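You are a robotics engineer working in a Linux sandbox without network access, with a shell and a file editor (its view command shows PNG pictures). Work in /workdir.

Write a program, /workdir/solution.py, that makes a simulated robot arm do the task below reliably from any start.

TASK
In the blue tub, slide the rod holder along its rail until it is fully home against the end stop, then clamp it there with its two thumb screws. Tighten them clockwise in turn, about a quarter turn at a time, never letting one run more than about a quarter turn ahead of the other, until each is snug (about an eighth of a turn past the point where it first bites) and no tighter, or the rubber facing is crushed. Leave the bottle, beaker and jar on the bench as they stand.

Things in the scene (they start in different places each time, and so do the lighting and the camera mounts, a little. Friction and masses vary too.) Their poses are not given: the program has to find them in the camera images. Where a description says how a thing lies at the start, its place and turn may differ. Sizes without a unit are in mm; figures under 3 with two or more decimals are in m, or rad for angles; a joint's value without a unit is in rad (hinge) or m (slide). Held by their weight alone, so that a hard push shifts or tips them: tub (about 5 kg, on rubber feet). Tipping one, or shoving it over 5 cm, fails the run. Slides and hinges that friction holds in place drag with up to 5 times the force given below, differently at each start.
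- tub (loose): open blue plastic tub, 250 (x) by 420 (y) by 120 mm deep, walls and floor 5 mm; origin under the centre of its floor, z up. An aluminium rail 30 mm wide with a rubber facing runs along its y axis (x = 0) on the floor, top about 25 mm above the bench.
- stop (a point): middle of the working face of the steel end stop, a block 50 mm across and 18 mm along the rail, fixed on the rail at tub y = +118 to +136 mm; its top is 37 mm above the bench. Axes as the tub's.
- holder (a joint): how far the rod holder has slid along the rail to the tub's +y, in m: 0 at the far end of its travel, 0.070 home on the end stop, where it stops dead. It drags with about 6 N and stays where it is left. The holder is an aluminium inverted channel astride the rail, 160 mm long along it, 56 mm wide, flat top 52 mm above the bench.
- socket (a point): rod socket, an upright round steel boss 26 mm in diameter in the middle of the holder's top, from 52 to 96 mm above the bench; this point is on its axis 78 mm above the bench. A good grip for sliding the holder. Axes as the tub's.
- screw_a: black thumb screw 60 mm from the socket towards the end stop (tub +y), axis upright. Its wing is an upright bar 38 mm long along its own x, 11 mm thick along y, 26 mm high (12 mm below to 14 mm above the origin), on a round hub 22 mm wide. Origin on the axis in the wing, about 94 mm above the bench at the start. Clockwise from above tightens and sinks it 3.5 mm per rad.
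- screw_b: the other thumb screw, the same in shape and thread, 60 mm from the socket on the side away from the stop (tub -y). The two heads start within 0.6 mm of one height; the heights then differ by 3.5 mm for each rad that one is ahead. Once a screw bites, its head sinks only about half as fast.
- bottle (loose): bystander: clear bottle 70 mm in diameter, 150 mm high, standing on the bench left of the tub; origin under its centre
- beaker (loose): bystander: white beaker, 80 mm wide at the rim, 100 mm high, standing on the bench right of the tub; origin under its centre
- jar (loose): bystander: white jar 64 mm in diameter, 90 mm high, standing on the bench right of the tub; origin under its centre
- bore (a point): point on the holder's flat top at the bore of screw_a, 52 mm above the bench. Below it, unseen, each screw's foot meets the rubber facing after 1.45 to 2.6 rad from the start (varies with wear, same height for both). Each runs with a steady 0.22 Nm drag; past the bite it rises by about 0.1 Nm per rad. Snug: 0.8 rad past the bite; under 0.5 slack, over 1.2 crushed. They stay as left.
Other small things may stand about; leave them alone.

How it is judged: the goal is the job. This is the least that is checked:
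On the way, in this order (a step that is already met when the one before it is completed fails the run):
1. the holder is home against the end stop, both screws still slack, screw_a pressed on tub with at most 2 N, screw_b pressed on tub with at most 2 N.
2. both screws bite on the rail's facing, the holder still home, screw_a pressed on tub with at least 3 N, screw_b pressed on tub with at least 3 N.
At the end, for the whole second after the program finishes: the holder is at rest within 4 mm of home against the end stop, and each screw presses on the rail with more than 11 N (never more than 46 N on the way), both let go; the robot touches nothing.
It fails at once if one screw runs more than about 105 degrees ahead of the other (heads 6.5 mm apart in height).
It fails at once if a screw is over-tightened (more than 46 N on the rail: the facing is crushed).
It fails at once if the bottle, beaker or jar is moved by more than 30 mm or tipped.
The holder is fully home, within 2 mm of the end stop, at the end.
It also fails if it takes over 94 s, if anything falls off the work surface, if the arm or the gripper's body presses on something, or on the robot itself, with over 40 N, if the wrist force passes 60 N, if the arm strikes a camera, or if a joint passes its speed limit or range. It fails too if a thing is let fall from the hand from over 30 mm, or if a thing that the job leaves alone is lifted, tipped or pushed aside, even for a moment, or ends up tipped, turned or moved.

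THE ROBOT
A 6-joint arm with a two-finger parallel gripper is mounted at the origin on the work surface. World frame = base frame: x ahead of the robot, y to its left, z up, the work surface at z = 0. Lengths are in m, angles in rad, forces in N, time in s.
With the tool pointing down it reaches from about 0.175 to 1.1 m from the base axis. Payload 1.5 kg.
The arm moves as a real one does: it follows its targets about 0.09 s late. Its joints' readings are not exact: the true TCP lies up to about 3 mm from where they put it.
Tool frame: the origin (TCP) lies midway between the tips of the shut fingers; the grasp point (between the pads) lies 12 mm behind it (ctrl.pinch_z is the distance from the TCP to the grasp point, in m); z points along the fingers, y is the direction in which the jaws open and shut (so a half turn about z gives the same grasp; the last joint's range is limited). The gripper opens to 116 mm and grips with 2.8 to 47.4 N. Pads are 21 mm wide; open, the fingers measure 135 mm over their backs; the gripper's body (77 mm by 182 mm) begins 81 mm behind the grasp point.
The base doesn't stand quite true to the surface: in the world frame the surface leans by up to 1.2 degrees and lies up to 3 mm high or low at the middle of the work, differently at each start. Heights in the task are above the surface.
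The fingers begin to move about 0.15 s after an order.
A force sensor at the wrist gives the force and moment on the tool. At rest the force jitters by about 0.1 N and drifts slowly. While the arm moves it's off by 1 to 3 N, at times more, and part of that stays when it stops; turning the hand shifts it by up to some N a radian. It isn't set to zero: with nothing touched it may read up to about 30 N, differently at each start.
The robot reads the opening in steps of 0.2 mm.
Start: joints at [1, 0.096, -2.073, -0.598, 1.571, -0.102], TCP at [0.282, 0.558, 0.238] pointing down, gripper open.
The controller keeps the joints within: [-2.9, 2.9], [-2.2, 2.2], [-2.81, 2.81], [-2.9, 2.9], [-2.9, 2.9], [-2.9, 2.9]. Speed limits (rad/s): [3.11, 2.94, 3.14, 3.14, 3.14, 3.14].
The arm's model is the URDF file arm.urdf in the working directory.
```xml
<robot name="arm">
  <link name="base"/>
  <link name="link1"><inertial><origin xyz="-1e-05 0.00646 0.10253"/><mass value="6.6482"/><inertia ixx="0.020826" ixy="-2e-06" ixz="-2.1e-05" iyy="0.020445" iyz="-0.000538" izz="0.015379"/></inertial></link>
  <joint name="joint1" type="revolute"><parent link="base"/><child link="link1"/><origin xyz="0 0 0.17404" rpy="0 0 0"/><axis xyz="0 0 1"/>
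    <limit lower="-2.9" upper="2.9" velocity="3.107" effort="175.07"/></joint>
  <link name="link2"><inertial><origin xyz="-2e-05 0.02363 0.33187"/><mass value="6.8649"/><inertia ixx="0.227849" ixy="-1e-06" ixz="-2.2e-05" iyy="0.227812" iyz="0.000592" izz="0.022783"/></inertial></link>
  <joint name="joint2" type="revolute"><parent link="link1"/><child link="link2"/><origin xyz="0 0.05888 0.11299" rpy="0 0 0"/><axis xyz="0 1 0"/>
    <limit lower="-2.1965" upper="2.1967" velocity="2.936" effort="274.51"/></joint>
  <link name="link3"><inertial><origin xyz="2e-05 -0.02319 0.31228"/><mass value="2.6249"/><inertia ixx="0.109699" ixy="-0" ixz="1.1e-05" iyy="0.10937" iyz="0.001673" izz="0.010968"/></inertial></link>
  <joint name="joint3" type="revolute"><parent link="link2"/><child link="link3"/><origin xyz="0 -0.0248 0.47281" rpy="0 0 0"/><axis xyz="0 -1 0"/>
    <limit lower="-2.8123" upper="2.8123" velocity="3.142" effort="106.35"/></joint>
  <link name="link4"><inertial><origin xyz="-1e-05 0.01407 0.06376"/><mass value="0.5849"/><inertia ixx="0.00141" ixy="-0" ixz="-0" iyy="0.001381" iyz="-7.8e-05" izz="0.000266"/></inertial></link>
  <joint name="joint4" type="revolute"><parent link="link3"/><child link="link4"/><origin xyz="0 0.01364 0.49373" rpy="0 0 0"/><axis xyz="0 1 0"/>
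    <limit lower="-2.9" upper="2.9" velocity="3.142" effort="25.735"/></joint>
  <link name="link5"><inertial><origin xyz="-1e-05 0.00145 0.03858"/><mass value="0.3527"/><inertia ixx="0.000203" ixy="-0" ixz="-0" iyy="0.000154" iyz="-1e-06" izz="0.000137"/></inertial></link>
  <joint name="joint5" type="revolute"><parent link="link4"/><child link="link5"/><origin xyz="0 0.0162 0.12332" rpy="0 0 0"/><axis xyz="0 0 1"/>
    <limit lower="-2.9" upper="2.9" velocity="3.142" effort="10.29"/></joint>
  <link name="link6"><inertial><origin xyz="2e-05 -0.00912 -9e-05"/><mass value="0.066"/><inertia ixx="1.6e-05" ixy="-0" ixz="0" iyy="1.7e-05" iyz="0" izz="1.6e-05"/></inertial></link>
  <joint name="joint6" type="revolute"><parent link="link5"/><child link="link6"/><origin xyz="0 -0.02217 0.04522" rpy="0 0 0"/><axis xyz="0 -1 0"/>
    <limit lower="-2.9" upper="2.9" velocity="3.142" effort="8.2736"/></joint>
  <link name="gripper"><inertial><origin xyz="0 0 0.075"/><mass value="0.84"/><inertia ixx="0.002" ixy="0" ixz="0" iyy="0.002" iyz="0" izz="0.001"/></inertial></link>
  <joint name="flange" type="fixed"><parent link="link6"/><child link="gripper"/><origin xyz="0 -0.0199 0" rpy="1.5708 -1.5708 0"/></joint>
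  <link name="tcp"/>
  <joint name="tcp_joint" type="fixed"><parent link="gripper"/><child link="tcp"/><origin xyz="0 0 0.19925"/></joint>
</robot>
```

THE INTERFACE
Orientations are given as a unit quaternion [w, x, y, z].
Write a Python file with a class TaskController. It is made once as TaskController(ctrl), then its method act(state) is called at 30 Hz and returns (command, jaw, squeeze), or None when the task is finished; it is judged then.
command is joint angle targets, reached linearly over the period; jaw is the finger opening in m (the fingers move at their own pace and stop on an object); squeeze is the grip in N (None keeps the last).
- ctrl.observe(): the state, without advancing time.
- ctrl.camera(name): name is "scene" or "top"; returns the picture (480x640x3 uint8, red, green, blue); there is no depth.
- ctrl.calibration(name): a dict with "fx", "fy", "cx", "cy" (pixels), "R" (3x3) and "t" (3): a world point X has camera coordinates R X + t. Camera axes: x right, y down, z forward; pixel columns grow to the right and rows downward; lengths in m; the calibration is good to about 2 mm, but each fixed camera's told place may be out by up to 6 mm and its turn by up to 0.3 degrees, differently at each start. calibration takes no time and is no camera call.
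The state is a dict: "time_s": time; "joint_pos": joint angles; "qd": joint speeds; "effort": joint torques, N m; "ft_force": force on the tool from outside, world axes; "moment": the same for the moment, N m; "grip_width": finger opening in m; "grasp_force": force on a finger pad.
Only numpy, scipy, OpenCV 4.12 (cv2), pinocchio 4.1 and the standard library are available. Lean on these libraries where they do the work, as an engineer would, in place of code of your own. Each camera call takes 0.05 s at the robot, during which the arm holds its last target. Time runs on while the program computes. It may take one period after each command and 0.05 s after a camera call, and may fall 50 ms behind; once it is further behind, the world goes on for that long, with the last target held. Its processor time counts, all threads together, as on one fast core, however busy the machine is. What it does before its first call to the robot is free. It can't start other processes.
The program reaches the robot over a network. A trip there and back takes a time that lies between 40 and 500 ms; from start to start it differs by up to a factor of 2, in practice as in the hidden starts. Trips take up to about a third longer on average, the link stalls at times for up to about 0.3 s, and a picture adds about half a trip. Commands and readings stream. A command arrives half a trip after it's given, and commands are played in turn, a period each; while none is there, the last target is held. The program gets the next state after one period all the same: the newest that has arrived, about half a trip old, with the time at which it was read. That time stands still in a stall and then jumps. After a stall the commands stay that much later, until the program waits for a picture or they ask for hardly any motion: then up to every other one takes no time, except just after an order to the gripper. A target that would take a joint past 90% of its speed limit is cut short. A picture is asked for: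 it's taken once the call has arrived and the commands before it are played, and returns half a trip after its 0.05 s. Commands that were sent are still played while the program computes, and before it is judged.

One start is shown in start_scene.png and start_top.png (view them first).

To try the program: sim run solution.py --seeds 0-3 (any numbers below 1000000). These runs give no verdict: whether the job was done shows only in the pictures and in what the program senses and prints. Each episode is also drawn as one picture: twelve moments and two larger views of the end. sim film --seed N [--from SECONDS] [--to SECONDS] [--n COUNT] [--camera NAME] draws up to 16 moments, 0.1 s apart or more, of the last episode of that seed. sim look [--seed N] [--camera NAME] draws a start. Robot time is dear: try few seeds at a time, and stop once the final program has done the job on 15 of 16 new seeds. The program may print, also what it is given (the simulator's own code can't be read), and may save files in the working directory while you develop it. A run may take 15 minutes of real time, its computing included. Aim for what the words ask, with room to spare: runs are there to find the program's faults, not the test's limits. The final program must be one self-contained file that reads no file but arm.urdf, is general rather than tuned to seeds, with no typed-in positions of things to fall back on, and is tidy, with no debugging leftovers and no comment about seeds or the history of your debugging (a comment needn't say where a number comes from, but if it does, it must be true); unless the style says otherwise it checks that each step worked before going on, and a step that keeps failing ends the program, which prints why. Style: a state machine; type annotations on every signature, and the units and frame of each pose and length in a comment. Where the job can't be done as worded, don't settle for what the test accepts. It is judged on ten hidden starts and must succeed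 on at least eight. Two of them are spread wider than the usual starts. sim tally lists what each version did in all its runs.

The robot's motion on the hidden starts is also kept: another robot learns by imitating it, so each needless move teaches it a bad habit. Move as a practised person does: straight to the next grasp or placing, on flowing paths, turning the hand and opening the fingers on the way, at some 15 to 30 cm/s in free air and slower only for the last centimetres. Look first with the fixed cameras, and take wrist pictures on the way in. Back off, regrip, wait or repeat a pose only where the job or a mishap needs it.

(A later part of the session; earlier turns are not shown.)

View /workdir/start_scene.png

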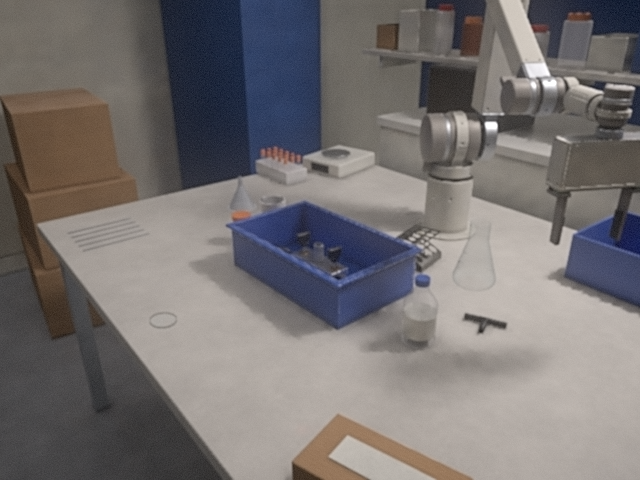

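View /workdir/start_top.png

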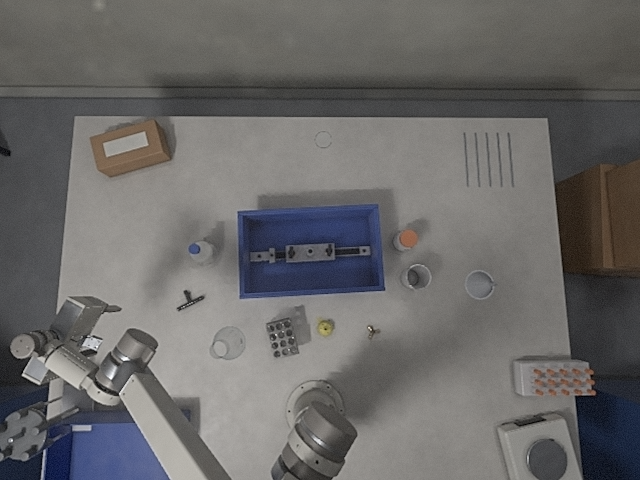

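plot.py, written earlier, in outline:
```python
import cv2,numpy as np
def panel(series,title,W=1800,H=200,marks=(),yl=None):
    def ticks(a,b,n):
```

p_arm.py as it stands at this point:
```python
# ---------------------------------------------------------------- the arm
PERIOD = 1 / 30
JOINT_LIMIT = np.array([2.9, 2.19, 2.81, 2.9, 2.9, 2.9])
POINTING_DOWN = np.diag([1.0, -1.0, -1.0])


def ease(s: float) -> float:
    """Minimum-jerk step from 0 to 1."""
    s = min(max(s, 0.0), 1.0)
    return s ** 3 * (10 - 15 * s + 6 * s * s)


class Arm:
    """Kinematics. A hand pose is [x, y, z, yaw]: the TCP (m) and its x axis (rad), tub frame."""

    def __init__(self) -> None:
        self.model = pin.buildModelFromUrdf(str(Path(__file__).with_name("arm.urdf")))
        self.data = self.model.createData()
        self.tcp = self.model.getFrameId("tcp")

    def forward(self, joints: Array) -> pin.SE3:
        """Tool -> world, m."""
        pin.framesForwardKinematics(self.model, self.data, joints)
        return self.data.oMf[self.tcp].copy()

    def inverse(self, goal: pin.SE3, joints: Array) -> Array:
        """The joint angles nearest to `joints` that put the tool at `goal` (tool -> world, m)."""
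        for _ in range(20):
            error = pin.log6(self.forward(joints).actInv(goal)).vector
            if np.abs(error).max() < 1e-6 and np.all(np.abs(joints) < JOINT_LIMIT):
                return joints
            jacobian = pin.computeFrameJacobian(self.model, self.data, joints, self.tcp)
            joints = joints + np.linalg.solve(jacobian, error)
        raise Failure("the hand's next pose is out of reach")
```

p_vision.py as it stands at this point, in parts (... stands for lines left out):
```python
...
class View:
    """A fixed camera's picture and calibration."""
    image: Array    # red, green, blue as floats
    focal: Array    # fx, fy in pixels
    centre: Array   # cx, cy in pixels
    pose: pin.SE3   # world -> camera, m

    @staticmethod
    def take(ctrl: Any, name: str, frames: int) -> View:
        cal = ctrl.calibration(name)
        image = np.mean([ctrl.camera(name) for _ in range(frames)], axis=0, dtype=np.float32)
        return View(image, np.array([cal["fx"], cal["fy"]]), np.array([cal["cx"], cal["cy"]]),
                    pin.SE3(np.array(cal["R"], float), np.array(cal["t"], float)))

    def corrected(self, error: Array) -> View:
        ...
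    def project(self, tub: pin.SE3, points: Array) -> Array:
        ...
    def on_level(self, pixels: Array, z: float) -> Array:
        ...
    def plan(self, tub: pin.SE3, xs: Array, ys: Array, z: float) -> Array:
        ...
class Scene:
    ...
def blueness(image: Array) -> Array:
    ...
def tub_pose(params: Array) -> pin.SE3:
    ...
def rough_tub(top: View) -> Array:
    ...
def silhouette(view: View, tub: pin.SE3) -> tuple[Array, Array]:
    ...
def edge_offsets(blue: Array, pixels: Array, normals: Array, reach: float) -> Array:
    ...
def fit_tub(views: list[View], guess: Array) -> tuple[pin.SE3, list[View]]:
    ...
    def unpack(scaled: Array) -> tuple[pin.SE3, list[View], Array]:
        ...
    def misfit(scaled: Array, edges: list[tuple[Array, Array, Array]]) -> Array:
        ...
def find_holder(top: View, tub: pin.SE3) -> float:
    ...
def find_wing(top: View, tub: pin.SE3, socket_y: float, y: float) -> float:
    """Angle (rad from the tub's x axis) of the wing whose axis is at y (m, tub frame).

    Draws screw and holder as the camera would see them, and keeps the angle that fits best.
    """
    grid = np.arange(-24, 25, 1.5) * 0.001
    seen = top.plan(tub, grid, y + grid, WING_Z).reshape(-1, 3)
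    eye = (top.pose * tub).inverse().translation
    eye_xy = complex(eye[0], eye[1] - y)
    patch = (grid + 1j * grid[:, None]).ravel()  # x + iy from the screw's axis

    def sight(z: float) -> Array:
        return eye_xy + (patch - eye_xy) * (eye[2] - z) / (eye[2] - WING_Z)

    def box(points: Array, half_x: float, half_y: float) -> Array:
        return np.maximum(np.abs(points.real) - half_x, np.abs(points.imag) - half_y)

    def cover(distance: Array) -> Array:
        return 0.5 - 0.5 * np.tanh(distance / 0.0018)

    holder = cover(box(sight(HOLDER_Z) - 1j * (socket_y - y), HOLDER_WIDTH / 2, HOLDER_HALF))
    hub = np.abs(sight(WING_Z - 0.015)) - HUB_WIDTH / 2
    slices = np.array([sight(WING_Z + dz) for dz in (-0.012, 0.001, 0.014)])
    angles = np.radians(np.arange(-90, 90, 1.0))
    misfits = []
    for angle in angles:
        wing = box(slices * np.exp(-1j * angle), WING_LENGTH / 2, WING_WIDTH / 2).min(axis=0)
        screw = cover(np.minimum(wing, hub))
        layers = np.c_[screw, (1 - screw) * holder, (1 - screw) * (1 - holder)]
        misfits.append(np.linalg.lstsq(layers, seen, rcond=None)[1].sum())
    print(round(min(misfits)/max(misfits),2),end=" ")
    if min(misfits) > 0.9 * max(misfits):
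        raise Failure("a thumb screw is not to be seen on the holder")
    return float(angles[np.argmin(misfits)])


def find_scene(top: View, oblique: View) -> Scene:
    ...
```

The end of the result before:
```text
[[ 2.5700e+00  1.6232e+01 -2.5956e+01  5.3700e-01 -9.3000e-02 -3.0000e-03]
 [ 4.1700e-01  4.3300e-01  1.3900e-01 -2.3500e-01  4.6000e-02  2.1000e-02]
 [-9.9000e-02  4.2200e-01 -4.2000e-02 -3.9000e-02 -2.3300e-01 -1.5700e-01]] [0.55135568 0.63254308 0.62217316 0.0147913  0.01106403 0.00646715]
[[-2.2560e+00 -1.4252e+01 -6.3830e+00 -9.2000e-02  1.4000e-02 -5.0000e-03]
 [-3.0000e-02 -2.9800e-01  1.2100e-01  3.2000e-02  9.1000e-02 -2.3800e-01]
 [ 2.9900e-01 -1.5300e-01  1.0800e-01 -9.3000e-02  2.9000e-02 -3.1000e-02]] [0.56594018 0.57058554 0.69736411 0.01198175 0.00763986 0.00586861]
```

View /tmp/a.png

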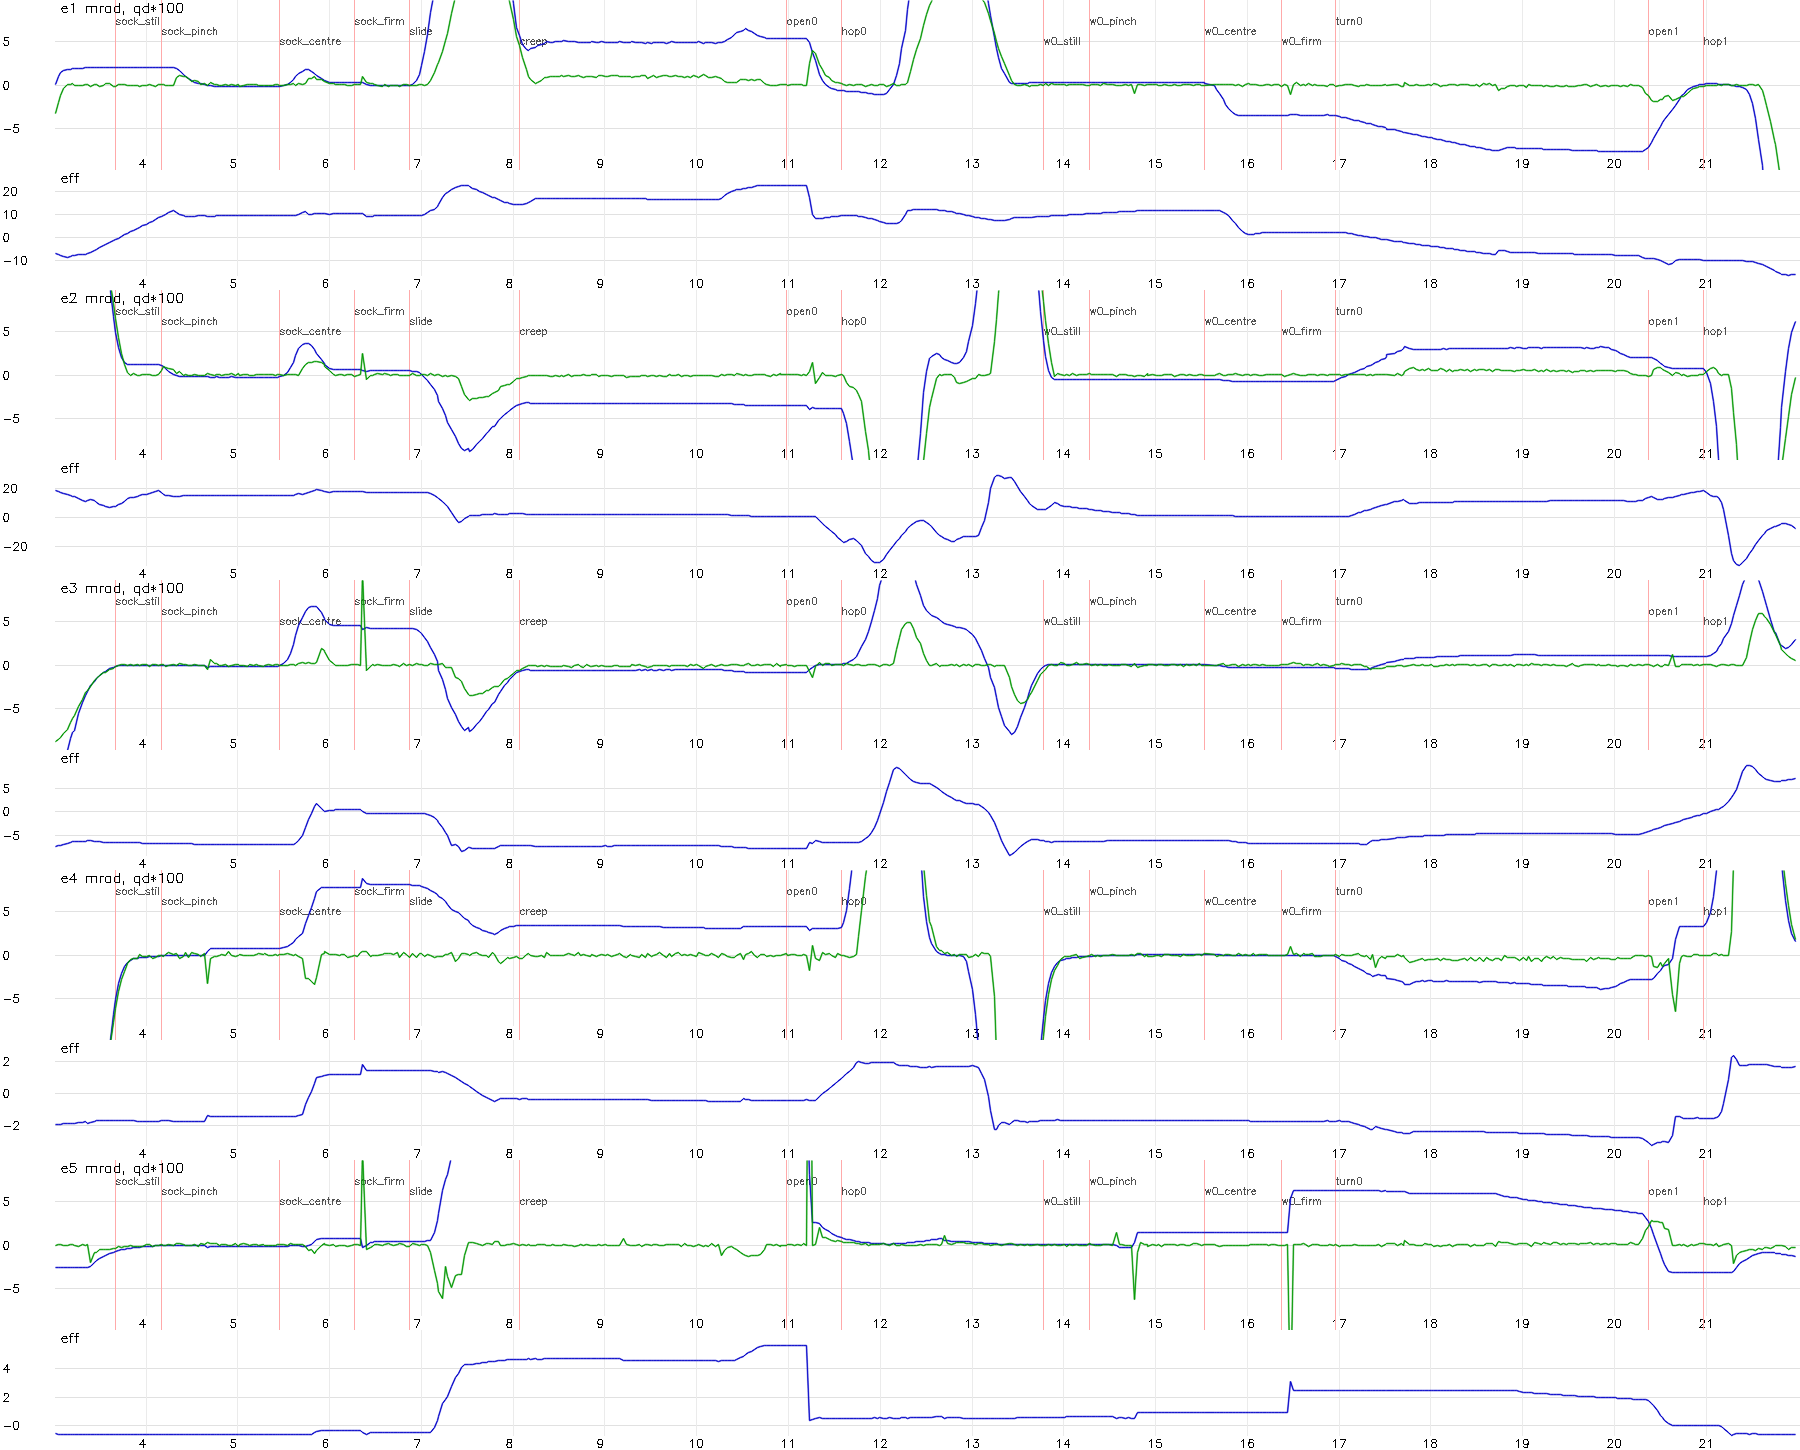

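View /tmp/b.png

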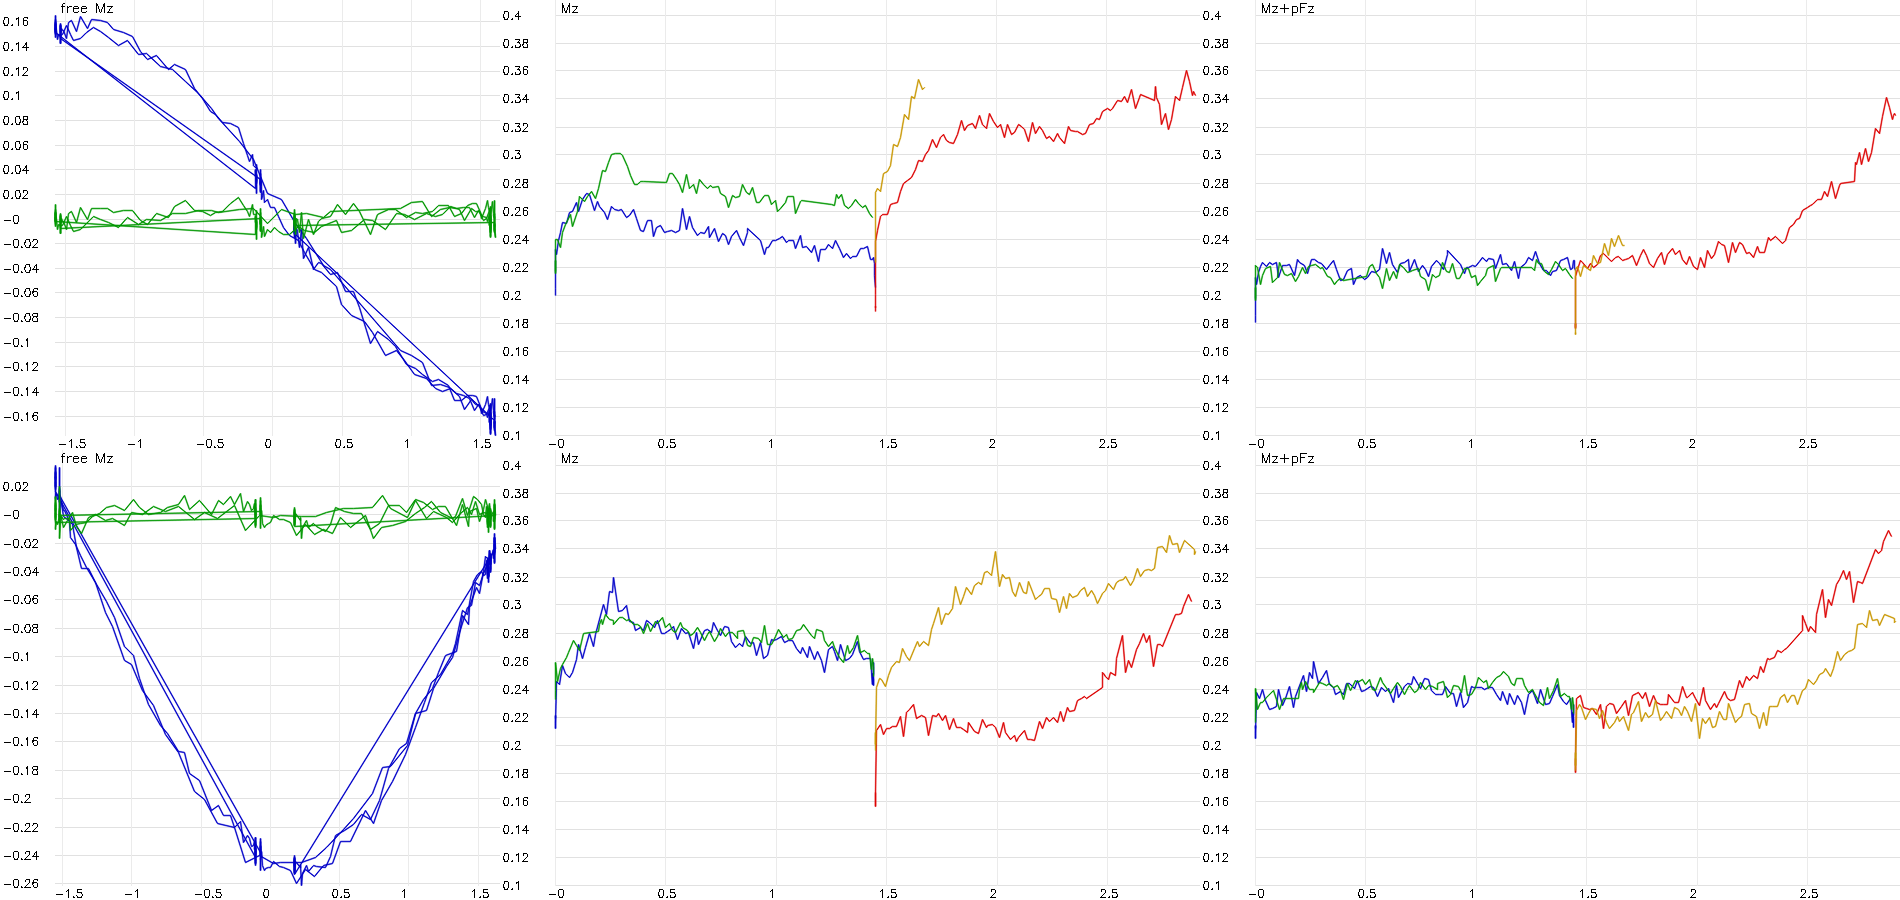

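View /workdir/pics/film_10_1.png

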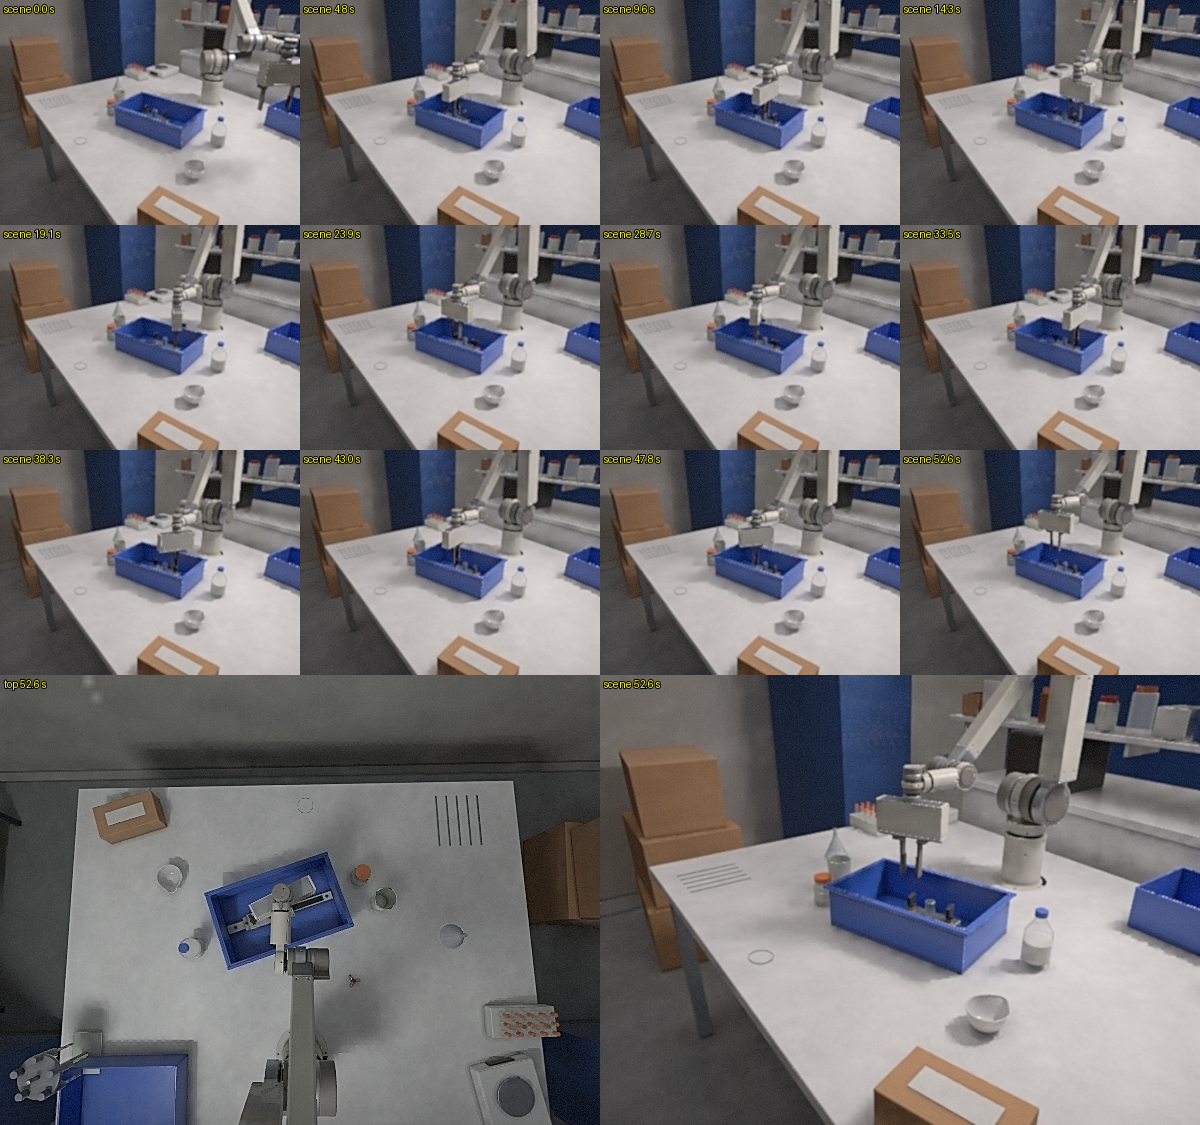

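```bash
cd /workdir; cat > /tmp/k.py <<'E'
import sys; sys.path.insert(0,'/workdir')
import pickle,numpy as np,cv2,pinocchio as pin
from plot import *
np.set_printoptions(precision=3,suppress=True,linewidth=200)
m=pin.buildModelFromUrdf('arm.urdf');d=m.createData(); P=[]
for f in('e4722','e4965'):
    D=pickle.load(open(f'data/{f}.pkl','rb')); L=D['log'][1:]; g=lambda k:np.array([l[k] for l in L]); t=g('time_s');tag=g('tag')
    q=g('joint_pos');qc=g('qc');qd=g('qd');G=np.array([pin.computeGeneralizedGravity(m,d,x).copy() for x in q]); ef=g('effort')-G
    qdd=np.gradient(qd,axis=0)*30; ID=np.array([pin.rnea(m,d,a,b,c).copy() for a,b,c in zip(q,qd,qdd)]); fr=g('effort')-ID
    free=np.array([x.startswith('hop') or x=='go' for x in tag]); row=[]
    for j in range(6):
        i=free&(abs(qd[:,j])>.015)&(abs(qd[:,j])<.25)
        c=np.linalg.lstsq(np.c_[np.ones(i.sum()),np.sign(qd[i,j]),qd[i,j],qdd[i,j]],fr[i,j],rcond=None)[0]
        ks=[]
        for nm in ['sock','w0','w1','w2','w3']:
            a=np.where(tag==nm+'_pinch')[0][-3:]; b=np.where(tag==nm+'_firm')[0][-3:]
            de=(qc-q)[b,j].mean()-(qc-q)[a,j].mean()
            if abs(de)>.001: ks.append((ef[b,j].mean()-ef[a,j].mean())/de)
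        print(j+1,c,np.array(ks))
        row.append(panel([(qd[free,j].clip(-.3,.3),fr[free,j])],f'j{j+1}',W=320,H=300))
    P.append(np.hstack(row))
    i=np.where(tag=='turn1')[0][20:70]; print('lag',np.mean((qc-q)[i,5])/np.mean(qd[i,5]))
cv2.imwrite('/tmp/a.png',np.vstack(P))
E
python /tmp/k.py
```

View /tmp/a.png

```text
1 [0.02  9.278 8.641 5.778] [2657.555 2533.338]
2 [ 0.437 15.21  10.735 10.363] [ 3962.616  3990.011 12863.544]
3 [-0.011  7.185  6.647  3.457] [1573.234 1553.156 1560.918]
4 [-0.011  1.797  0.053  0.211] [ 439.878 1501.244]
5 [ 0.29   0.29  -0.076  0.023] [406.273 331.085]
6 [-0.004  0.494  0.108  0.013] [364.077 311.007]
lag 0.39174958696960266
1 [-0.134  9.517  7.732  5.943] [2551.724 2550.668]
2 [ 0.626 14.606 12.286 10.319] []
3 [0.237 7.17  7.781 3.376] [1516.442]
4 [-0.031  1.763  0.23   0.232] [396.812]
5 [-0.024  0.573 -0.275 -0.014] [326.695 305.616]
6 [0.001 0.49  0.173 0.013] [346.114]
lag 0.3046436171168319
```

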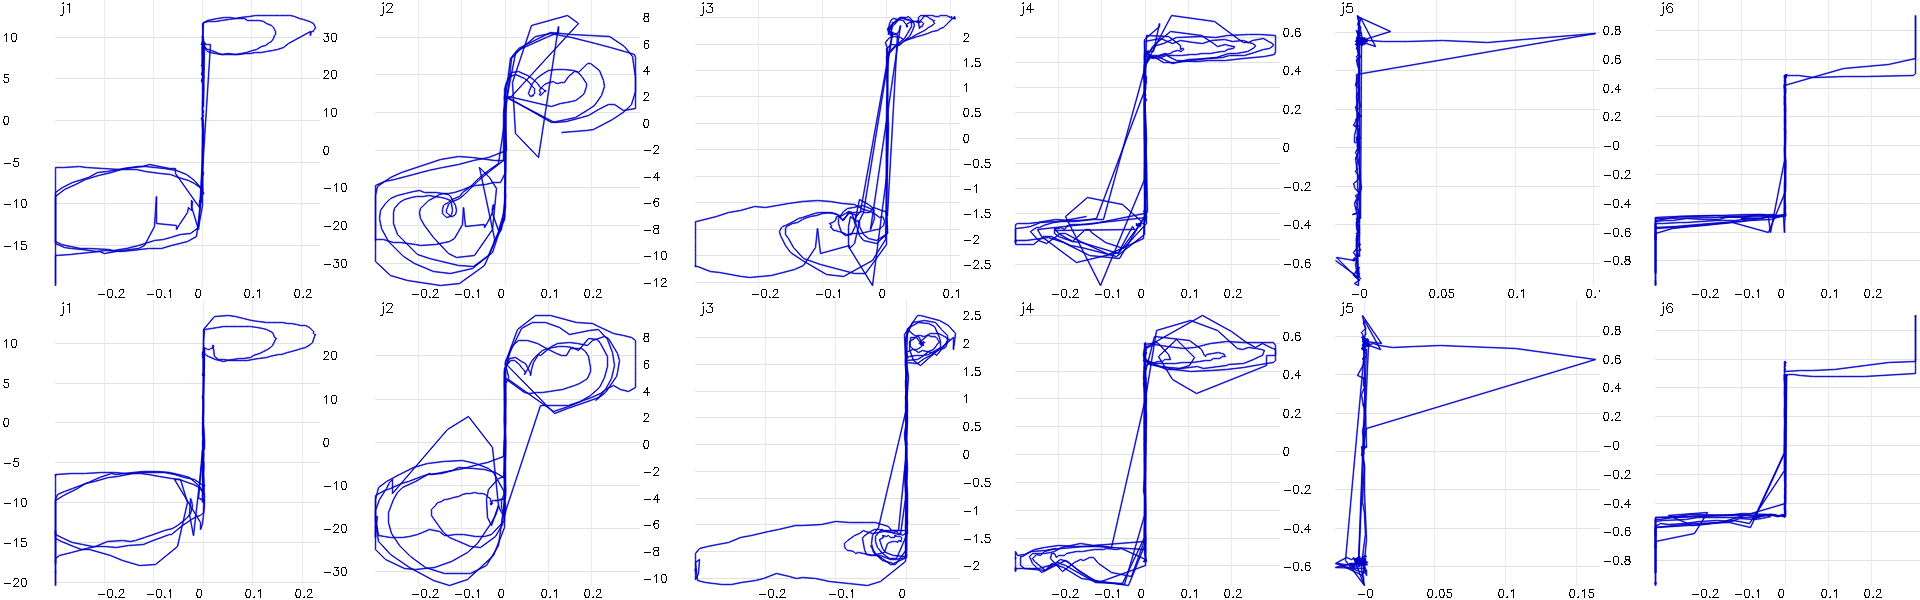

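```bash
cd /workdir; cat > p_arm.py <<'E'
# ---------------------------------------------------------------- the arm and its sensors
PERIOD = 1 / 30
JOINT_LIMIT = np.array([2.9, 2.19, 2.81, 2.9, 2.9, 2.9])                # rad
JOINT_FRICTION = np.array([9.4, 15.0, 7.1, 1.8, 0.55, 0.49])            # N m, measured
JOINT_STIFFNESS = np.array([2550, 4000, 1560, 400, 320, 340])           # N m/rad, measured
SENSOR_LEVER = 0.208                     # m from the force sensor to the pads, measured
POINTING_DOWN = np.diag([1.0, -1.0, -1.0])


class Arm:
    """Kinematics and statics from the URDF."""

    def __init__(self) -> None:
        self.model = pin.buildModelFromUrdf(str(Path(__file__).with_name("arm.urdf")))
        self.data = self.model.createData()
        self.tcp = self.model.getFrameId("tcp")

    def forward(self, joints: Array) -> pin.SE3:
        """Tool -> world, m."""
        pin.framesForwardKinematics(self.model, self.data, joints)
        return self.data.oMf[self.tcp].copy()

    def inverse(self, goal: pin.SE3, joints: Array) -> Array:
        """The joint angles next to `joints` that put the tool at `goal` (tool -> world, m)."""
        for _ in range(20):
            error = pin.log6(self.forward(joints).actInv(goal)).vector
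            if np.abs(error).max() < 1e-7 and np.all(np.abs(joints) < JOINT_LIMIT):
                return joints
            jacobian = pin.computeFrameJacobian(self.model, self.data, joints, self.tcp)
            joints = joints + np.linalg.solve(jacobian, error)
        raise Failure("the hand's next pose is out of reach")

    def gravity(self, joints: Array) -> Array:
        """Joint torques (N m) that hold the arm up."""
        return pin.computeGeneralizedGravity(self.model, self.data, joints).copy()


class Stiction:
    """Offsets the joint targets so that the joints follow small moves while in contact.

    In contact a joint that reverses stands still until its servo has wound up against the
    friction, some millimetres at the tool. The offset hurries the target through that band.
    """

    def __init__(self) -> None:
        self.offset = np.zeros(6)             # rad
        self.preload: Optional[Array] = None  # N m set against friction; None in free air

    def engage(self, spare_torque: Array) -> None:
        self.preload = np.clip(spare_torque, -JOINT_FRICTION, JOINT_FRICTION)

    def disengage(self) -> None:
        self.preload = None

    def update(self, step: Array) -> Array:
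        """The offset (rad) after the joint targets have moved by `step` (rad)."""
        if self.preload is None:
            self.offset *= 0.85
        else:
            wanted = np.clip(self.preload + 6 * JOINT_STIFFNESS * step, -JOINT_FRICTION, JOINT_FRICTION)
            self.offset += (wanted - self.preload) / JOINT_STIFFNESS
            self.preload = wanted
        return self.offset


@dataclass
class Reading:
    """One state of the robot, in the tub frame."""
    time: float
    pose: Array          # the TCP's x, y, z (m) and the yaw of the tool's x axis (rad)
    raw: Array           # force (N), moment (N m), bias included; the last is about the tool's axis
    spare_torque: Array  # joint torques less gravity, N m
    width: float         # m
    grip: float          # N


class SensorBias:
    """The wrist sensor's reading with nothing touched: a sinusoid in the hand's yaw."""

    def __init__(self) -> None:
        self.free: list[Reading] = []
        self.weights = np.zeros((3, 6))

    @staticmethod
    def terms(yaw: Array) -> Array:
        return np.stack([np.ones_like(yaw), np.cos(yaw), np.sin(yaw)], axis=-1)

    def fit(self) -> None:
        """Fit to the readings taken in free air; the recent ones count most, as it drifts."""
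        age = self.free[-1].time - np.array([r.time for r in self.free])
        trust = np.exp(-age / 15)[:, None]
        terms = self.terms(np.array([r.pose[3] for r in self.free])) * trust
        raw = np.array([r.raw for r in self.free]) * trust
        self.weights = np.linalg.solve(terms.T @ terms + np.diag([0, 0.003, 0.003]), terms.T @ raw)

    def removed(self, raw: Array, yaw: Array) -> Array:
        return raw - self.terms(yaw) @ self.weights


def glide(t: float, duration: float, ramp: float) -> float:
    """Progress from 0 to 1 at time t: steady speed between two smooth ramps (all in s)."""
    def run(s: float) -> float:
        return max(s, 0.0) ** 3 * (1 - s / 2) if s < 1 else s - 0.5
    return (run(t / ramp) - run((t - duration + ramp) / ramp)) * ramp / (duration - ramp)


E
cat > p_task.py <<'E'
# ---------------------------------------------------------------- the screws
PITCH = 0.0035                # m per rad; half of it once the screw bites
BITE_RANGE = (1.45, 2.6)      # rad from the start
SNUG = 0.8                    # rad past the bite
SNUG_TOLERANCE = 0.1          # rad; nearer than this is not worth another grip
STROKE = 1.6                  # rad, the most in one grip
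LEAD = 1.35                   # rad, the most that one screw is turned ahead of the other
TORQUE_SLOPE = 0.13           # N m per rad past the bite, measured
GIVE = 0.5 * PITCH / TORQUE_SLOPE  # rad by which each N of push on the head brings the bite on


@dataclass
class Screw:
    """A thumb screw and what has been felt of it."""
    name: str
    grasp: Array               # the TCP's place for a grip on the wing, m, tub frame
    start_yaw: float           # the wing's yaw before any turning, rad, tub frame
    angle: float = 0.0         # rad turned clockwise
    bite: float = np.inf       # the angle at which it bit
    # Per stroke, one row per reading: angle, the hand's yaw, the six raw sensor values.
    strokes: list[list[Array]] = field(default_factory=list)

    @property
    def snug(self) -> bool:
        return self.angle > self.bite + SNUG - SNUG_TOLERANCE

    def find_bite(self, bias: SensorBias) -> None:
        """Fit a level drag with a knee and a ramp to the torque felt so far."""
        knees = np.arange(BITE_RANGE[0] - 0.2, BITE_RANGE[1] + 1.2, 0.02)
        slopes = TORQUE_SLOPE * np.array([0.7, 0.85, 1.0, 1.15, 1.3])[:, None]
        cost = ((slopes / TORQUE_SLOPE - 1) / 0.15) ** 2
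        levels = []
        for rows in map(np.array, filter(None, self.strokes)):
            wrench = bias.removed(rows[:, 2:], rows[:, 1])
            torque = wrench[:, 5] + PITCH * wrench[:, 2]  # a push on the head helps to turn it
            past = (rows[:, 0] + GIVE * wrench[:, 2] - knees[:, None]).clip(0)
            drag = torque - slopes[..., None] * past
            cost = cost + len(rows) * drag.var(axis=2) / 0.012 ** 2
            levels.append(drag.mean(axis=2))
        cost = cost + len(levels) * np.var(levels, axis=0) / 0.008 ** 2  # each grip reads a little off
        best = cost.min(axis=0)
        self.bite = float(knees[best.argmin()]) if best[-1] - best.min() > 10 else np.inf


def turning_axis(poses: Array) -> Array:
    """The x, y (m, tub frame) common to the mid-planes of the jaws in the given hand poses."""
    normals = np.c_[-np.sin(poses[:, 3]), np.cos(poses[:, 3])]
    last = poses[-1, :2]
    offsets = (normals * (poses[:, :2] - last)).sum(axis=1)
    return last + np.linalg.solve(normals.T @ normals + 0.2 * np.eye(2), normals.T @ offsets)


# ---------------------------------------------------------------- the task
CLEAR_Z = 0.124         # m, tub frame: the fingertips pass over the wings
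PUSH_Z = 0.072          # m, tub frame: the fingertips beside the socket
WING_DEPTH = 0.004      # m, the fingertips below a screw's origin
SOCKET_JAW, PUSH_JAW, WING_JAW = 0.052, 0.036, 0.036  # m
TOUCH_GRIP, TURN_GRIP, PUSH_GRIP = 4.0, 28.0, 40.0    # N
AIR_SPEED, WRIST_SPEED = 0.28, 2.3                    # m/s, rad/s
PUSH_SPEED, CREEP_SPEED = 0.05, 0.008                 # m/s
TURN_SPEED, FEEL_SPEED, TURN_ACCEL = 1.0, 0.65, 2.5   # rad/s, rad/s, rad/s^2
YIELDING = 0.12e-3      # m/s for each N on the hand
SEATING_FORCE = 3.0     # N towards the stop while a screw is turned
PUSH_LIMIT, FORCE_LIMIT = 40.0, 52.0                  # N
WRIST_RANGE = 2.85      # rad
TRIES = 3


class State(Enum):
    LOOK = auto()
    REACH_SOCKET = auto()
    PUSH_HOME = auto()
    REACH_SCREW = auto()
    GRIP = auto()
    TURN = auto()
    RELEASE = auto()
    RETREAT = auto()
    DONE = auto()


Steps = Generator[None, None, None]        # yields once per control period
Transition = Generator[None, None, State]  # the same, and returns the next state


class TaskController:
    """State machine. Each state sets the hand's target, the jaw and the squeeze, period by period."""

    def __init__(self, ctrl: Any) -> None:
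        self.ctrl = ctrl
        self.arm = Arm()
        self.stiction = Stiction()
        self.bias = SensorBias()
        self.state = State.LOOK
        self.machine = self.run()
        self.scene: Optional[Scene] = None
        self.screws: list[Screw] = []     # the one whose turn it is comes first
        self.readings: deque[Reading] = deque(maxlen=8)
        self.fresh = False                # whether this period brought a new reading
        self.target = np.zeros(4)         # hand pose as in Reading.pose: m and rad, tub frame
        self.joints = np.zeros(6)         # rad, for the target
        self.jaw, self.squeeze = SOCKET_JAW, PUSH_GRIP
        self.misses = 0

    def act(self, state: dict[str, Any]) -> Optional[tuple[Array, float, float]]:
        try:
            if self.scene is not None:
                self.sense(state)
            next(self.machine)
            tool = pin.SE3(pin.utils.rotate("z", self.target[3]) @ POINTING_DOWN, self.target[:3].copy())
            before, self.joints = self.joints, self.arm.inverse(self.scene.tub * tool, self.joints)
        except StopIteration:
            return None
        except Failure as failure:
            print(f"stopped in {self.state.name}: {failure}")
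            return None
        return self.joints + self.stiction.update(self.joints - before), self.jaw, self.squeeze

    def run(self) -> Steps:
        handlers: dict[State, Callable[[], Transition]] = {
            State.LOOK: self.look, State.REACH_SOCKET: self.reach_socket,
            State.PUSH_HOME: self.push_home, State.REACH_SCREW: self.reach_screw,
            State.GRIP: self.grip, State.TURN: self.turn,
            State.RELEASE: self.release, State.RETREAT: self.retreat}
        while self.state is not State.DONE:
            self.state = yield from handlers[self.state]()

    # ------------------------------------------------------------ sensing
    def sense(self, state: dict[str, Any]) -> None:
        self.fresh = not self.readings or state["time_s"] > self.now.time
        if not self.fresh:
            return
        tub, joints = self.scene.tub, np.asarray(state["joint_pos"])
        tool = tub.actInv(self.arm.forward(joints))
        yaw = np.arctan2(tool.rotation[1, 0], tool.rotation[0, 0])
        yaw += 2 * np.pi * round((self.target[3] - yaw) / (2 * np.pi))
        moment = state["moment"] @ tub.rotation
        raw = np.r_[state["ft_force"] @ tub.rotation, moment[:2], -moment @ tool.rotation[:, 2]]
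        self.readings.append(Reading(state["time_s"], np.r_[tool.translation, yaw], raw,
                                     state["effort"] - self.arm.gravity(joints),
                                     state["grip_width"], state["grasp_force"]))
        if self.bias.weights.any() and np.linalg.norm(self.wrench[:3]) > FORCE_LIMIT:
            raise Failure("too much force on the hand")

    @property
    def now(self) -> Reading:
        return self.readings[-1]

    @property
    def wrench(self) -> Array:
        """Force (N) and moment (N m) on the hand from outside, tub axes."""
        return self.bias.removed(self.now.raw, self.now.pose[3])

    def note_free_air(self) -> None:
        if self.fresh:
            self.bias.free.append(self.now)

    # ------------------------------------------------------------ moving
    def wrist_yaw(self, place: Array, yaw: float, turn: float) -> tuple[float, float]:
        """Of the yaws half a turn apart, the nearest that leaves room to turn clockwise by `turn`.

        `place` is in m, tub frame. Also returns how far (rad) the last joint has to go.
        """
        here, there = (self.scene.tub.act(p[:3].copy()) for p in (self.target, place))
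        swing = np.arctan2(there[1], there[0]) - np.arctan2(here[1], here[0])
        yaws = yaw + np.pi * np.arange(-4, 5)
        travel = swing - (yaws - self.target[3])
        wrist = self.joints[5] + travel
        fits = (wrist > -WRIST_RANGE + 0.05) & (wrist + turn < WRIST_RANGE)
        best = np.where(fits, np.abs(travel), np.inf).argmin()
        return float(yaws[best]), float(abs(travel[best]))

    def move_over(self, place: Array, yaw: float, turn: float, jaw: float) -> Steps:
        """One flowing move over the wings and down to `place` (m, tub frame)."""
        start = self.target.copy()
        yaw, wrist_travel = self.wrist_yaw(place, yaw, turn)
        goal = np.r_[place, yaw]
        across = 0.5 + max(0.5, np.linalg.norm((goal - start)[:2]) / AIR_SPEED, wrist_travel / WRIST_SPEED)
        down = 0.45 + 5 * (CLEAR_Z - goal[2])
        if start[2] < CLEAR_Z:  # up first
            level_at, level = 0.0, 0.35 + 5 * (CLEAR_Z - start[2])
            across_at = level - 0.3
        else:                   # stay high until over the tub
            level_at, level, across_at = across - 1.0, 1.1, 0.0
        down_at = across_at + across - 0.28
        for t in np.arange(PERIOD, down_at + down + PERIOD, PERIOD):
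            self.target = start + (goal - start) * glide(t - across_at, across, 0.5)
            self.target[2] = (start[2] + (CLEAR_Z - start[2]) * glide(t - level_at, level, level / 2)
                              + (goal[2] - CLEAR_Z) * glide(t - down_at, down, down / 2))
            if t > across_at + 0.3:
                self.jaw = jaw
            yield
            if self.now.pose[2] > CLEAR_Z - 0.012:
                self.note_free_air()
        self.bias.fit()

    def comply(self, wanted: Array, axes: Array) -> None:
        """Give way along the chosen tub axes, towards the `wanted` force on the hand (N)."""
        if self.fresh:
            self.target[:3] += YIELDING * PERIOD * axes * (self.wrench[:3] - wanted)

    # ------------------------------------------------------------ states
    def look(self) -> Transition:
        for tries_left in reversed(range(TRIES)):
            try:
                self.scene = find_scene(View.take(self.ctrl, "top"), View.take(self.ctrl, "scene"))
                break
            except Failure:
                if not tries_left:
                    raise
        state = self.ctrl.observe()
        self.sense(state)
        self.joints, self.target = np.array(state["joint_pos"]), self.now.pose.copy()
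        # The hand starts upright in the world; it takes on the bench's lean gradually.
        lean = self.joints - self.arm.inverse(self.scene.tub * pin.SE3(
            pin.utils.rotate("z", self.target[3]) @ POINTING_DOWN, self.target[:3].copy()), self.joints)
        self.joints, self.stiction.offset = self.joints - lean, lean
        yield
        return State.REACH_SOCKET

    def reach_socket(self) -> Transition:
        """Come down with one finger behind the socket and one before it."""
        yield from self.move_over(np.array([0, self.scene.socket_y, PUSH_Z]), 0.0, 0.3, SOCKET_JAW)
        return State.PUSH_HOME

    def push_home(self) -> Transition:
        """Push the socket with the rear finger until the holder stops dead.

        The touch also tells where the socket is, more exactly than the cameras do.
        """
        gap = HOME_Y - self.scene.socket_y
        first_y, speed = self.target[1], 0.0
        home = HOME_Y - 0.008             # m, tub frame; short of the mark until the socket is felt
        last_free, last_y = self.now, -np.inf
        drags: list[float] = []
        felt: list[tuple[float, float]] = []  # the socket's x (m, tub frame) and the push (N)
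        while True:
            # The jaws narrow as the hand sets off, which keeps the front finger clear of screw a.
            self.jaw = max(PUSH_JAW, SOCKET_JAW - 2 * (self.target[1] - first_y))
            to_go = home - (self.target[1] - (self.jaw - SOCKET_WIDTH) / 2)
            speed = min(speed + 0.15 * PERIOD, np.clip(5 * to_go, CREEP_SPEED, PUSH_SPEED))
            if self.fresh or speed > CREEP_SPEED:
                self.target[1] += speed * PERIOD
            yield
            if not self.fresh:
                continue
            # In motion the moments give the level force with less noise than the force readings.
            side, push = -self.wrench[[4, 3]] / SENSOR_LEVER
            y = self.pushed_y(self.now)
            if y > HOME_Y + 0.02:
                raise Failure("the holder did not come up against the stop")
            if not felt:
                if push < 2.5:
                    last_free = self.now
                    continue
                home = self.pushed_y(last_free) + gap
                self.stiction.engage(last_free.spare_torque)
            self.comply(np.zeros(3), np.array([1, 0, 1]))
            if push > 2.5:
                felt.append((self.now.pose[0] - (self.wrench[5] - side * self.now.width / 2) / push, push))
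            if y - last_y > CREEP_SPEED * PERIOD / 2 and y < home:
                drags.append(push)
            last_y = y
            if y > home - 0.003 and push > min(np.median(drags or [0.0]) + 7, PUSH_LIMIT):
                break
            if push > PUSH_LIMIT:
                raise Failure("the holder jams short of the stop")
        xs, pushes = np.transpose(felt)
        x = np.average(xs, weights=pushes)
        print(f"holder home: slid {1000 * (y - home + gap):.1f} mm of the {1000 * gap:.1f} mm seen, "
              f"drag {np.median(drags or [0.0]):.0f} N")
        self.screws = [Screw(name, np.array([x, y + side * SCREW_OFFSET, WING_Z - WING_DEPTH]), yaw)
                       for name, side, yaw in zip("ab", (1, -1), self.scene.wing_angles)]
        # Ease off the socket before rising.
        self.stiction.disengage()
        start, back = self.target[1], self.target[1] - y
        for t in np.arange(1, 9) * PERIOD:
            self.target[1] = start - back * glide(t, 8 * PERIOD, 4 * PERIOD)
            yield
        return State.REACH_SCREW

    @staticmethod
    def pushed_y(reading: Reading) -> float:
        """The socket's y (m, tub frame) if the rear finger is against it."""
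        return reading.pose[1] - (reading.width - SOCKET_WIDTH) / 2

    def stroke_end(self) -> float:
        """The angle (rad) to which the screw in turn may go in this grip."""
        screw, other = self.screws
        snug, most = screw.bite + SNUG, min(screw.angle + STROKE, other.angle + LEAD)
        return min(snug, most)

    def reach_screw(self) -> Transition:
        screw = self.screws[0]
        turn = min(STROKE, self.stroke_end() - screw.angle + 0.3)
        yield from self.move_over(screw.grasp, screw.start_yaw - screw.angle, turn, WING_JAW)
        return State.GRIP

    def grip(self) -> Transition:
        """Close lightly on the wing, then firm up while the hand centres itself."""
        screw = self.screws[0]
        self.jaw, self.squeeze = 0.0, TOUCH_GRIP
        last_free = self.now
        for _ in range(round(2 / PERIOD)):
            yield
            if self.now.grip > 1 or self.now.width < WING_WIDTH + 0.002:
                break
            if self.now.width > HUB_WIDTH:
                self.note_free_air()
                last_free = self.now
        self.bias.fit()
        self.stiction.engage(last_free.spare_torque)
        for tick in range(round(1.5 / PERIOD)):
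            self.squeeze = min(TURN_GRIP, self.squeeze + 4)
            self.comply(np.array([0, -SEATING_FORCE, 0]), np.ones(3))
            yield
            if self.now.grip > 0.4 * TURN_GRIP and abs(self.now.width - WING_WIDTH) < 0.002:
                self.squeeze, self.misses = TURN_GRIP, 0
                return State.TURN
        self.misses += 1
        if self.misses >= TRIES:
            raise Failure(f"cannot grip the wing of screw {screw.name}")
        screw.grasp[2] += 0.005 if self.now.width > WING_WIDTH else -0.005  # on the hub, or above the wing
        return State.RELEASE

    def turn(self) -> Transition:
        """Turn clockwise by a stroke or until snug, sinking with the screw."""
        screw = self.screws[0]
        zero_yaw = self.target[3] + screw.angle  # the hand's yaw (rad, tub frame) at angle 0
        angle, speed = screw.angle, 0.0
        poses: list[Array] = []
        screw.strokes.append([])
        for _ in range(round(8 / PERIOD)):
            end = min(self.stroke_end(), angle + WRIST_RANGE + 0.02 - self.joints[5])
            reached = zero_yaw - self.now.pose[3]
            if reached > end - 0.03:
                break
            cruise = TURN_SPEED if angle < BITE_RANGE[0] else FEEL_SPEED
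            room = max(0.0, min(end, reached + 0.55) - angle)  # never far beyond what has been felt
            speed = min(speed + TURN_ACCEL * PERIOD, cruise, np.sqrt(2 * TURN_ACCEL * room), room / PERIOD)
            angle += speed * PERIOD
            self.target[3] = zero_yaw - angle
            self.target[2] -= speed * PERIOD * (PITCH if angle < screw.bite else PITCH / 2)
            self.comply(np.array([0, -SEATING_FORCE, 0]), np.ones(3))
            yield
            if abs(self.now.width - WING_WIDTH) > 0.003:
                raise Failure(f"the wing of screw {screw.name} slipped in the grip")
            reached = zero_yaw - self.now.pose[3]
            if self.fresh and reached > screw.angle + 0.04:
                poses.append(self.now.pose)
                screw.strokes[-1].append(np.r_[reached, self.now.pose[3], self.now.raw])
                screw.find_bite(self.bias)
        else:
            raise Failure(f"screw {screw.name} does not turn")
        screw.angle = angle
        if poses:
            axis = turning_axis(np.array(poses))
            print("  axis shift", (1000 * (axis - screw.grasp[:2])).round(2))
            other = self.screws[1]
            if not other.strokes:
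                other.grasp[0] = axis[0]
            screw.grasp = np.r_[axis, self.now.pose[2]]
        bitten = f"bit at {screw.bite:.2f} rad" if np.isfinite(screw.bite) else "slack"
        print(f"screw {screw.name}: turned to {angle:.2f} rad, {bitten}")
        if min(angle - 0.3, screw.bite) > BITE_RANGE[1] + 0.3:
            raise Failure(f"screw {screw.name} does not bite")
        if not self.screws[1].snug:
            self.screws.reverse()
        return State.RELEASE

    def release(self) -> Transition:
        self.jaw = WING_JAW
        self.stiction.disengage()
        for _ in range(round(2 / PERIOD)):
            yield
            if self.now.grip < 1:
                return State.RETREAT if all(s.snug for s in self.screws) else State.REACH_SCREW
        raise Failure("the fingers do not open")

    def retreat(self) -> Transition:
        start = self.target[2]
        for t in np.arange(1, 25) * PERIOD:
            self.target[2] = start + (CLEAR_Z + 0.04 - start) * glide(t, 24 * PERIOD, 12 * PERIOD)
            yield
        print("done: the holder is home and both screws are snug")
        return State.DONE
E
python - <<'E'
s=open('/workdir/p_vision.py').read()
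s=s.replace("name: str, frames: int)","name: str)").replace("np.mean([ctrl.camera(name) for _ in range(frames)], axis=0, dtype=np.float32)","np.asarray(ctrl.camera(name), dtype=np.float32)").replace('    print(round(min(misfits)/max(misfits),2),end=" ")\n','')
open('/workdir/p_vision.py','w').write(s)
E
cat > p_dev.py <<'E'

import pickle
Base=TaskController
class TaskController(Base):
    """Development only: logs, then moves aside and measures the result with the top camera."""
    log=None; after=None
    def act(s,st):
        if s.log is None: s.log=[]
        if s.after is None:
            r=Base.act(s,st)
            if r is not None:
                s.log.append(dict(st,tag=s.state.name,cmd=s.target.copy(),pose=s.now.pose,w=s.now.raw,tare=s.now.raw-s.wrench,qc=r[0],off=s.stiction.offset.copy(),name=s.screws[0].name if s.screws else ''))
                return r
            print('END',st['time_s']); s.after=s.post(st)
        return next(s.after,None)
    def post(s,st):
        q0=s.joints.copy()
        if s.state is not State.DONE:
            for i in range(20): yield q0,.04,10
        T=s.arm.forward(q0); q=q0
        for i in range(30):
            U=T.copy(); U.translation=T.translation+[0,0,(.25-T.translation[2])*glide(i+1,30,15)]; q=s.arm.inverse(U,q); yield q,.04,10
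        q0=q.copy()
        for i in range(50):
            q=q0.copy(); q[0]+=(1.0-q0[0])*glide(i+1,45,20); yield q,.04,10
        top=View.take(s.ctrl,'top'); sc=View.take(s.ctrl,'scene')
        D=dict(log=s.log,tub=s.scene.tub.homogeneous,screws=[(x.name,x.angle,x.bite,x.strokes) for x in s.screws],bias=s.bias.weights,top=top.image.astype('u1'),cal={n:s.ctrl.calibration(n) for n in('top','scene')},scene=sc.image.astype('u1'))
        name=f'r{int(s.scene.tub.translation[0]*1e5)}'; pickle.dump(D,open(f'/workdir/data/{name}.pkl','wb'))
        try:
            e=find_scene(top,sc); d=s.scene.tub.actInv(e.tub)
            err=[round(float((a-(x.start_yaw-x.angle)+np.pi/2)%np.pi-np.pi/2),2) for a,x in zip(e.wing_angles,sorted(s.screws,key=lambda x:x.name))]
            print(name,'CHECK gap mm',round((HOME_Y-e.socket_y)*1e3,2),'tub moved',(d.translation*1e3).round(1),'wing err',err,'past',[round(x.angle-x.bite,2) for x in s.screws])
        except Failure as f: print(name,'check failed',f)
E
cat > build.sh <<'E'
cat p_head.py p_vision.py p_arm.py p_task.py > solution.py; cat solution.py p_dev.py > dev.py
E
sh build.sh; sim run dev.py --seeds 0-1
```

```text
seed 0: ran (31.78 s, 0.09 s of it while the program computed)
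  peaks (forces smoothed over 0.04 s; joint_speed as a share of its limit): {'wrist_N': 20.85, 'joint_speed': 0.74}
  printed:
    holder home: slid 31.4 mm of the 31.7 mm seen, drag 12 N
      axis shift [-0.3   0.83]
    screw a: turned to 1.35 rad, slack
      axis shift [0.3  0.61]
    screw b: turned to 1.60 rad, slack
      axis shift [-0.5   0.26]
    screw a: turned to 2.94 rad, bit at 2.13 rad
      axis shift [0.12 0.3 ]
    screw b: turned to 2.92 rad, bit at 2.13 rad
    done: the holder is home and both screws are snug
    END 26.9167
    r47225 CHECK gap mm 0.5 tub moved [-0.2  1.  -0.4] wing err [-0.04, 0.02] past [np.float64(0.79), np.float64(0.81)]
seed 1: ran (35.52 s, 0.11 s of it while the program computed)
  peaks (forces smoothed over 0.04 s; joint_speed as a share of its limit): {'wrist_N': 20.75, 'joint_speed': 0.73}
  printed:
    holder home: slid 64.9 mm of the 63.5 mm seen, drag 11 N
      axis shift [0.32 0.38]
    screw a: turned to 1.35 rad, bit at 1.25 rad
      axis shift [-0.02 -0.05]
    screw b: turned to 1.60 rad, slack
      axis shift [-0.44 -0.04]
    screw a: turned to 2.91 rad, bit at 2.23 rad
      axis shift [-0.21 -0.02]
    screw b: turned to 2.99 rad, bit at 2.19 rad
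      axis shift [0.12 0.23]
    screw a: turned to 3.07 rad, bit at 2.27 rad
    done: the holder is home and both screws are snug
    END 31.1167
    r49652 CHECK gap mm 0.75 tub moved [0.6 0.8 0.4] wing err [0.07, 0.04] past [np.float64(0.8), np.float64(0.8)]
seed 0 drawn, picture: /workdir/pics/film_12_0.png
seed 1 drawn, picture: /workdir/pics/film_12_1.png
2 run
```

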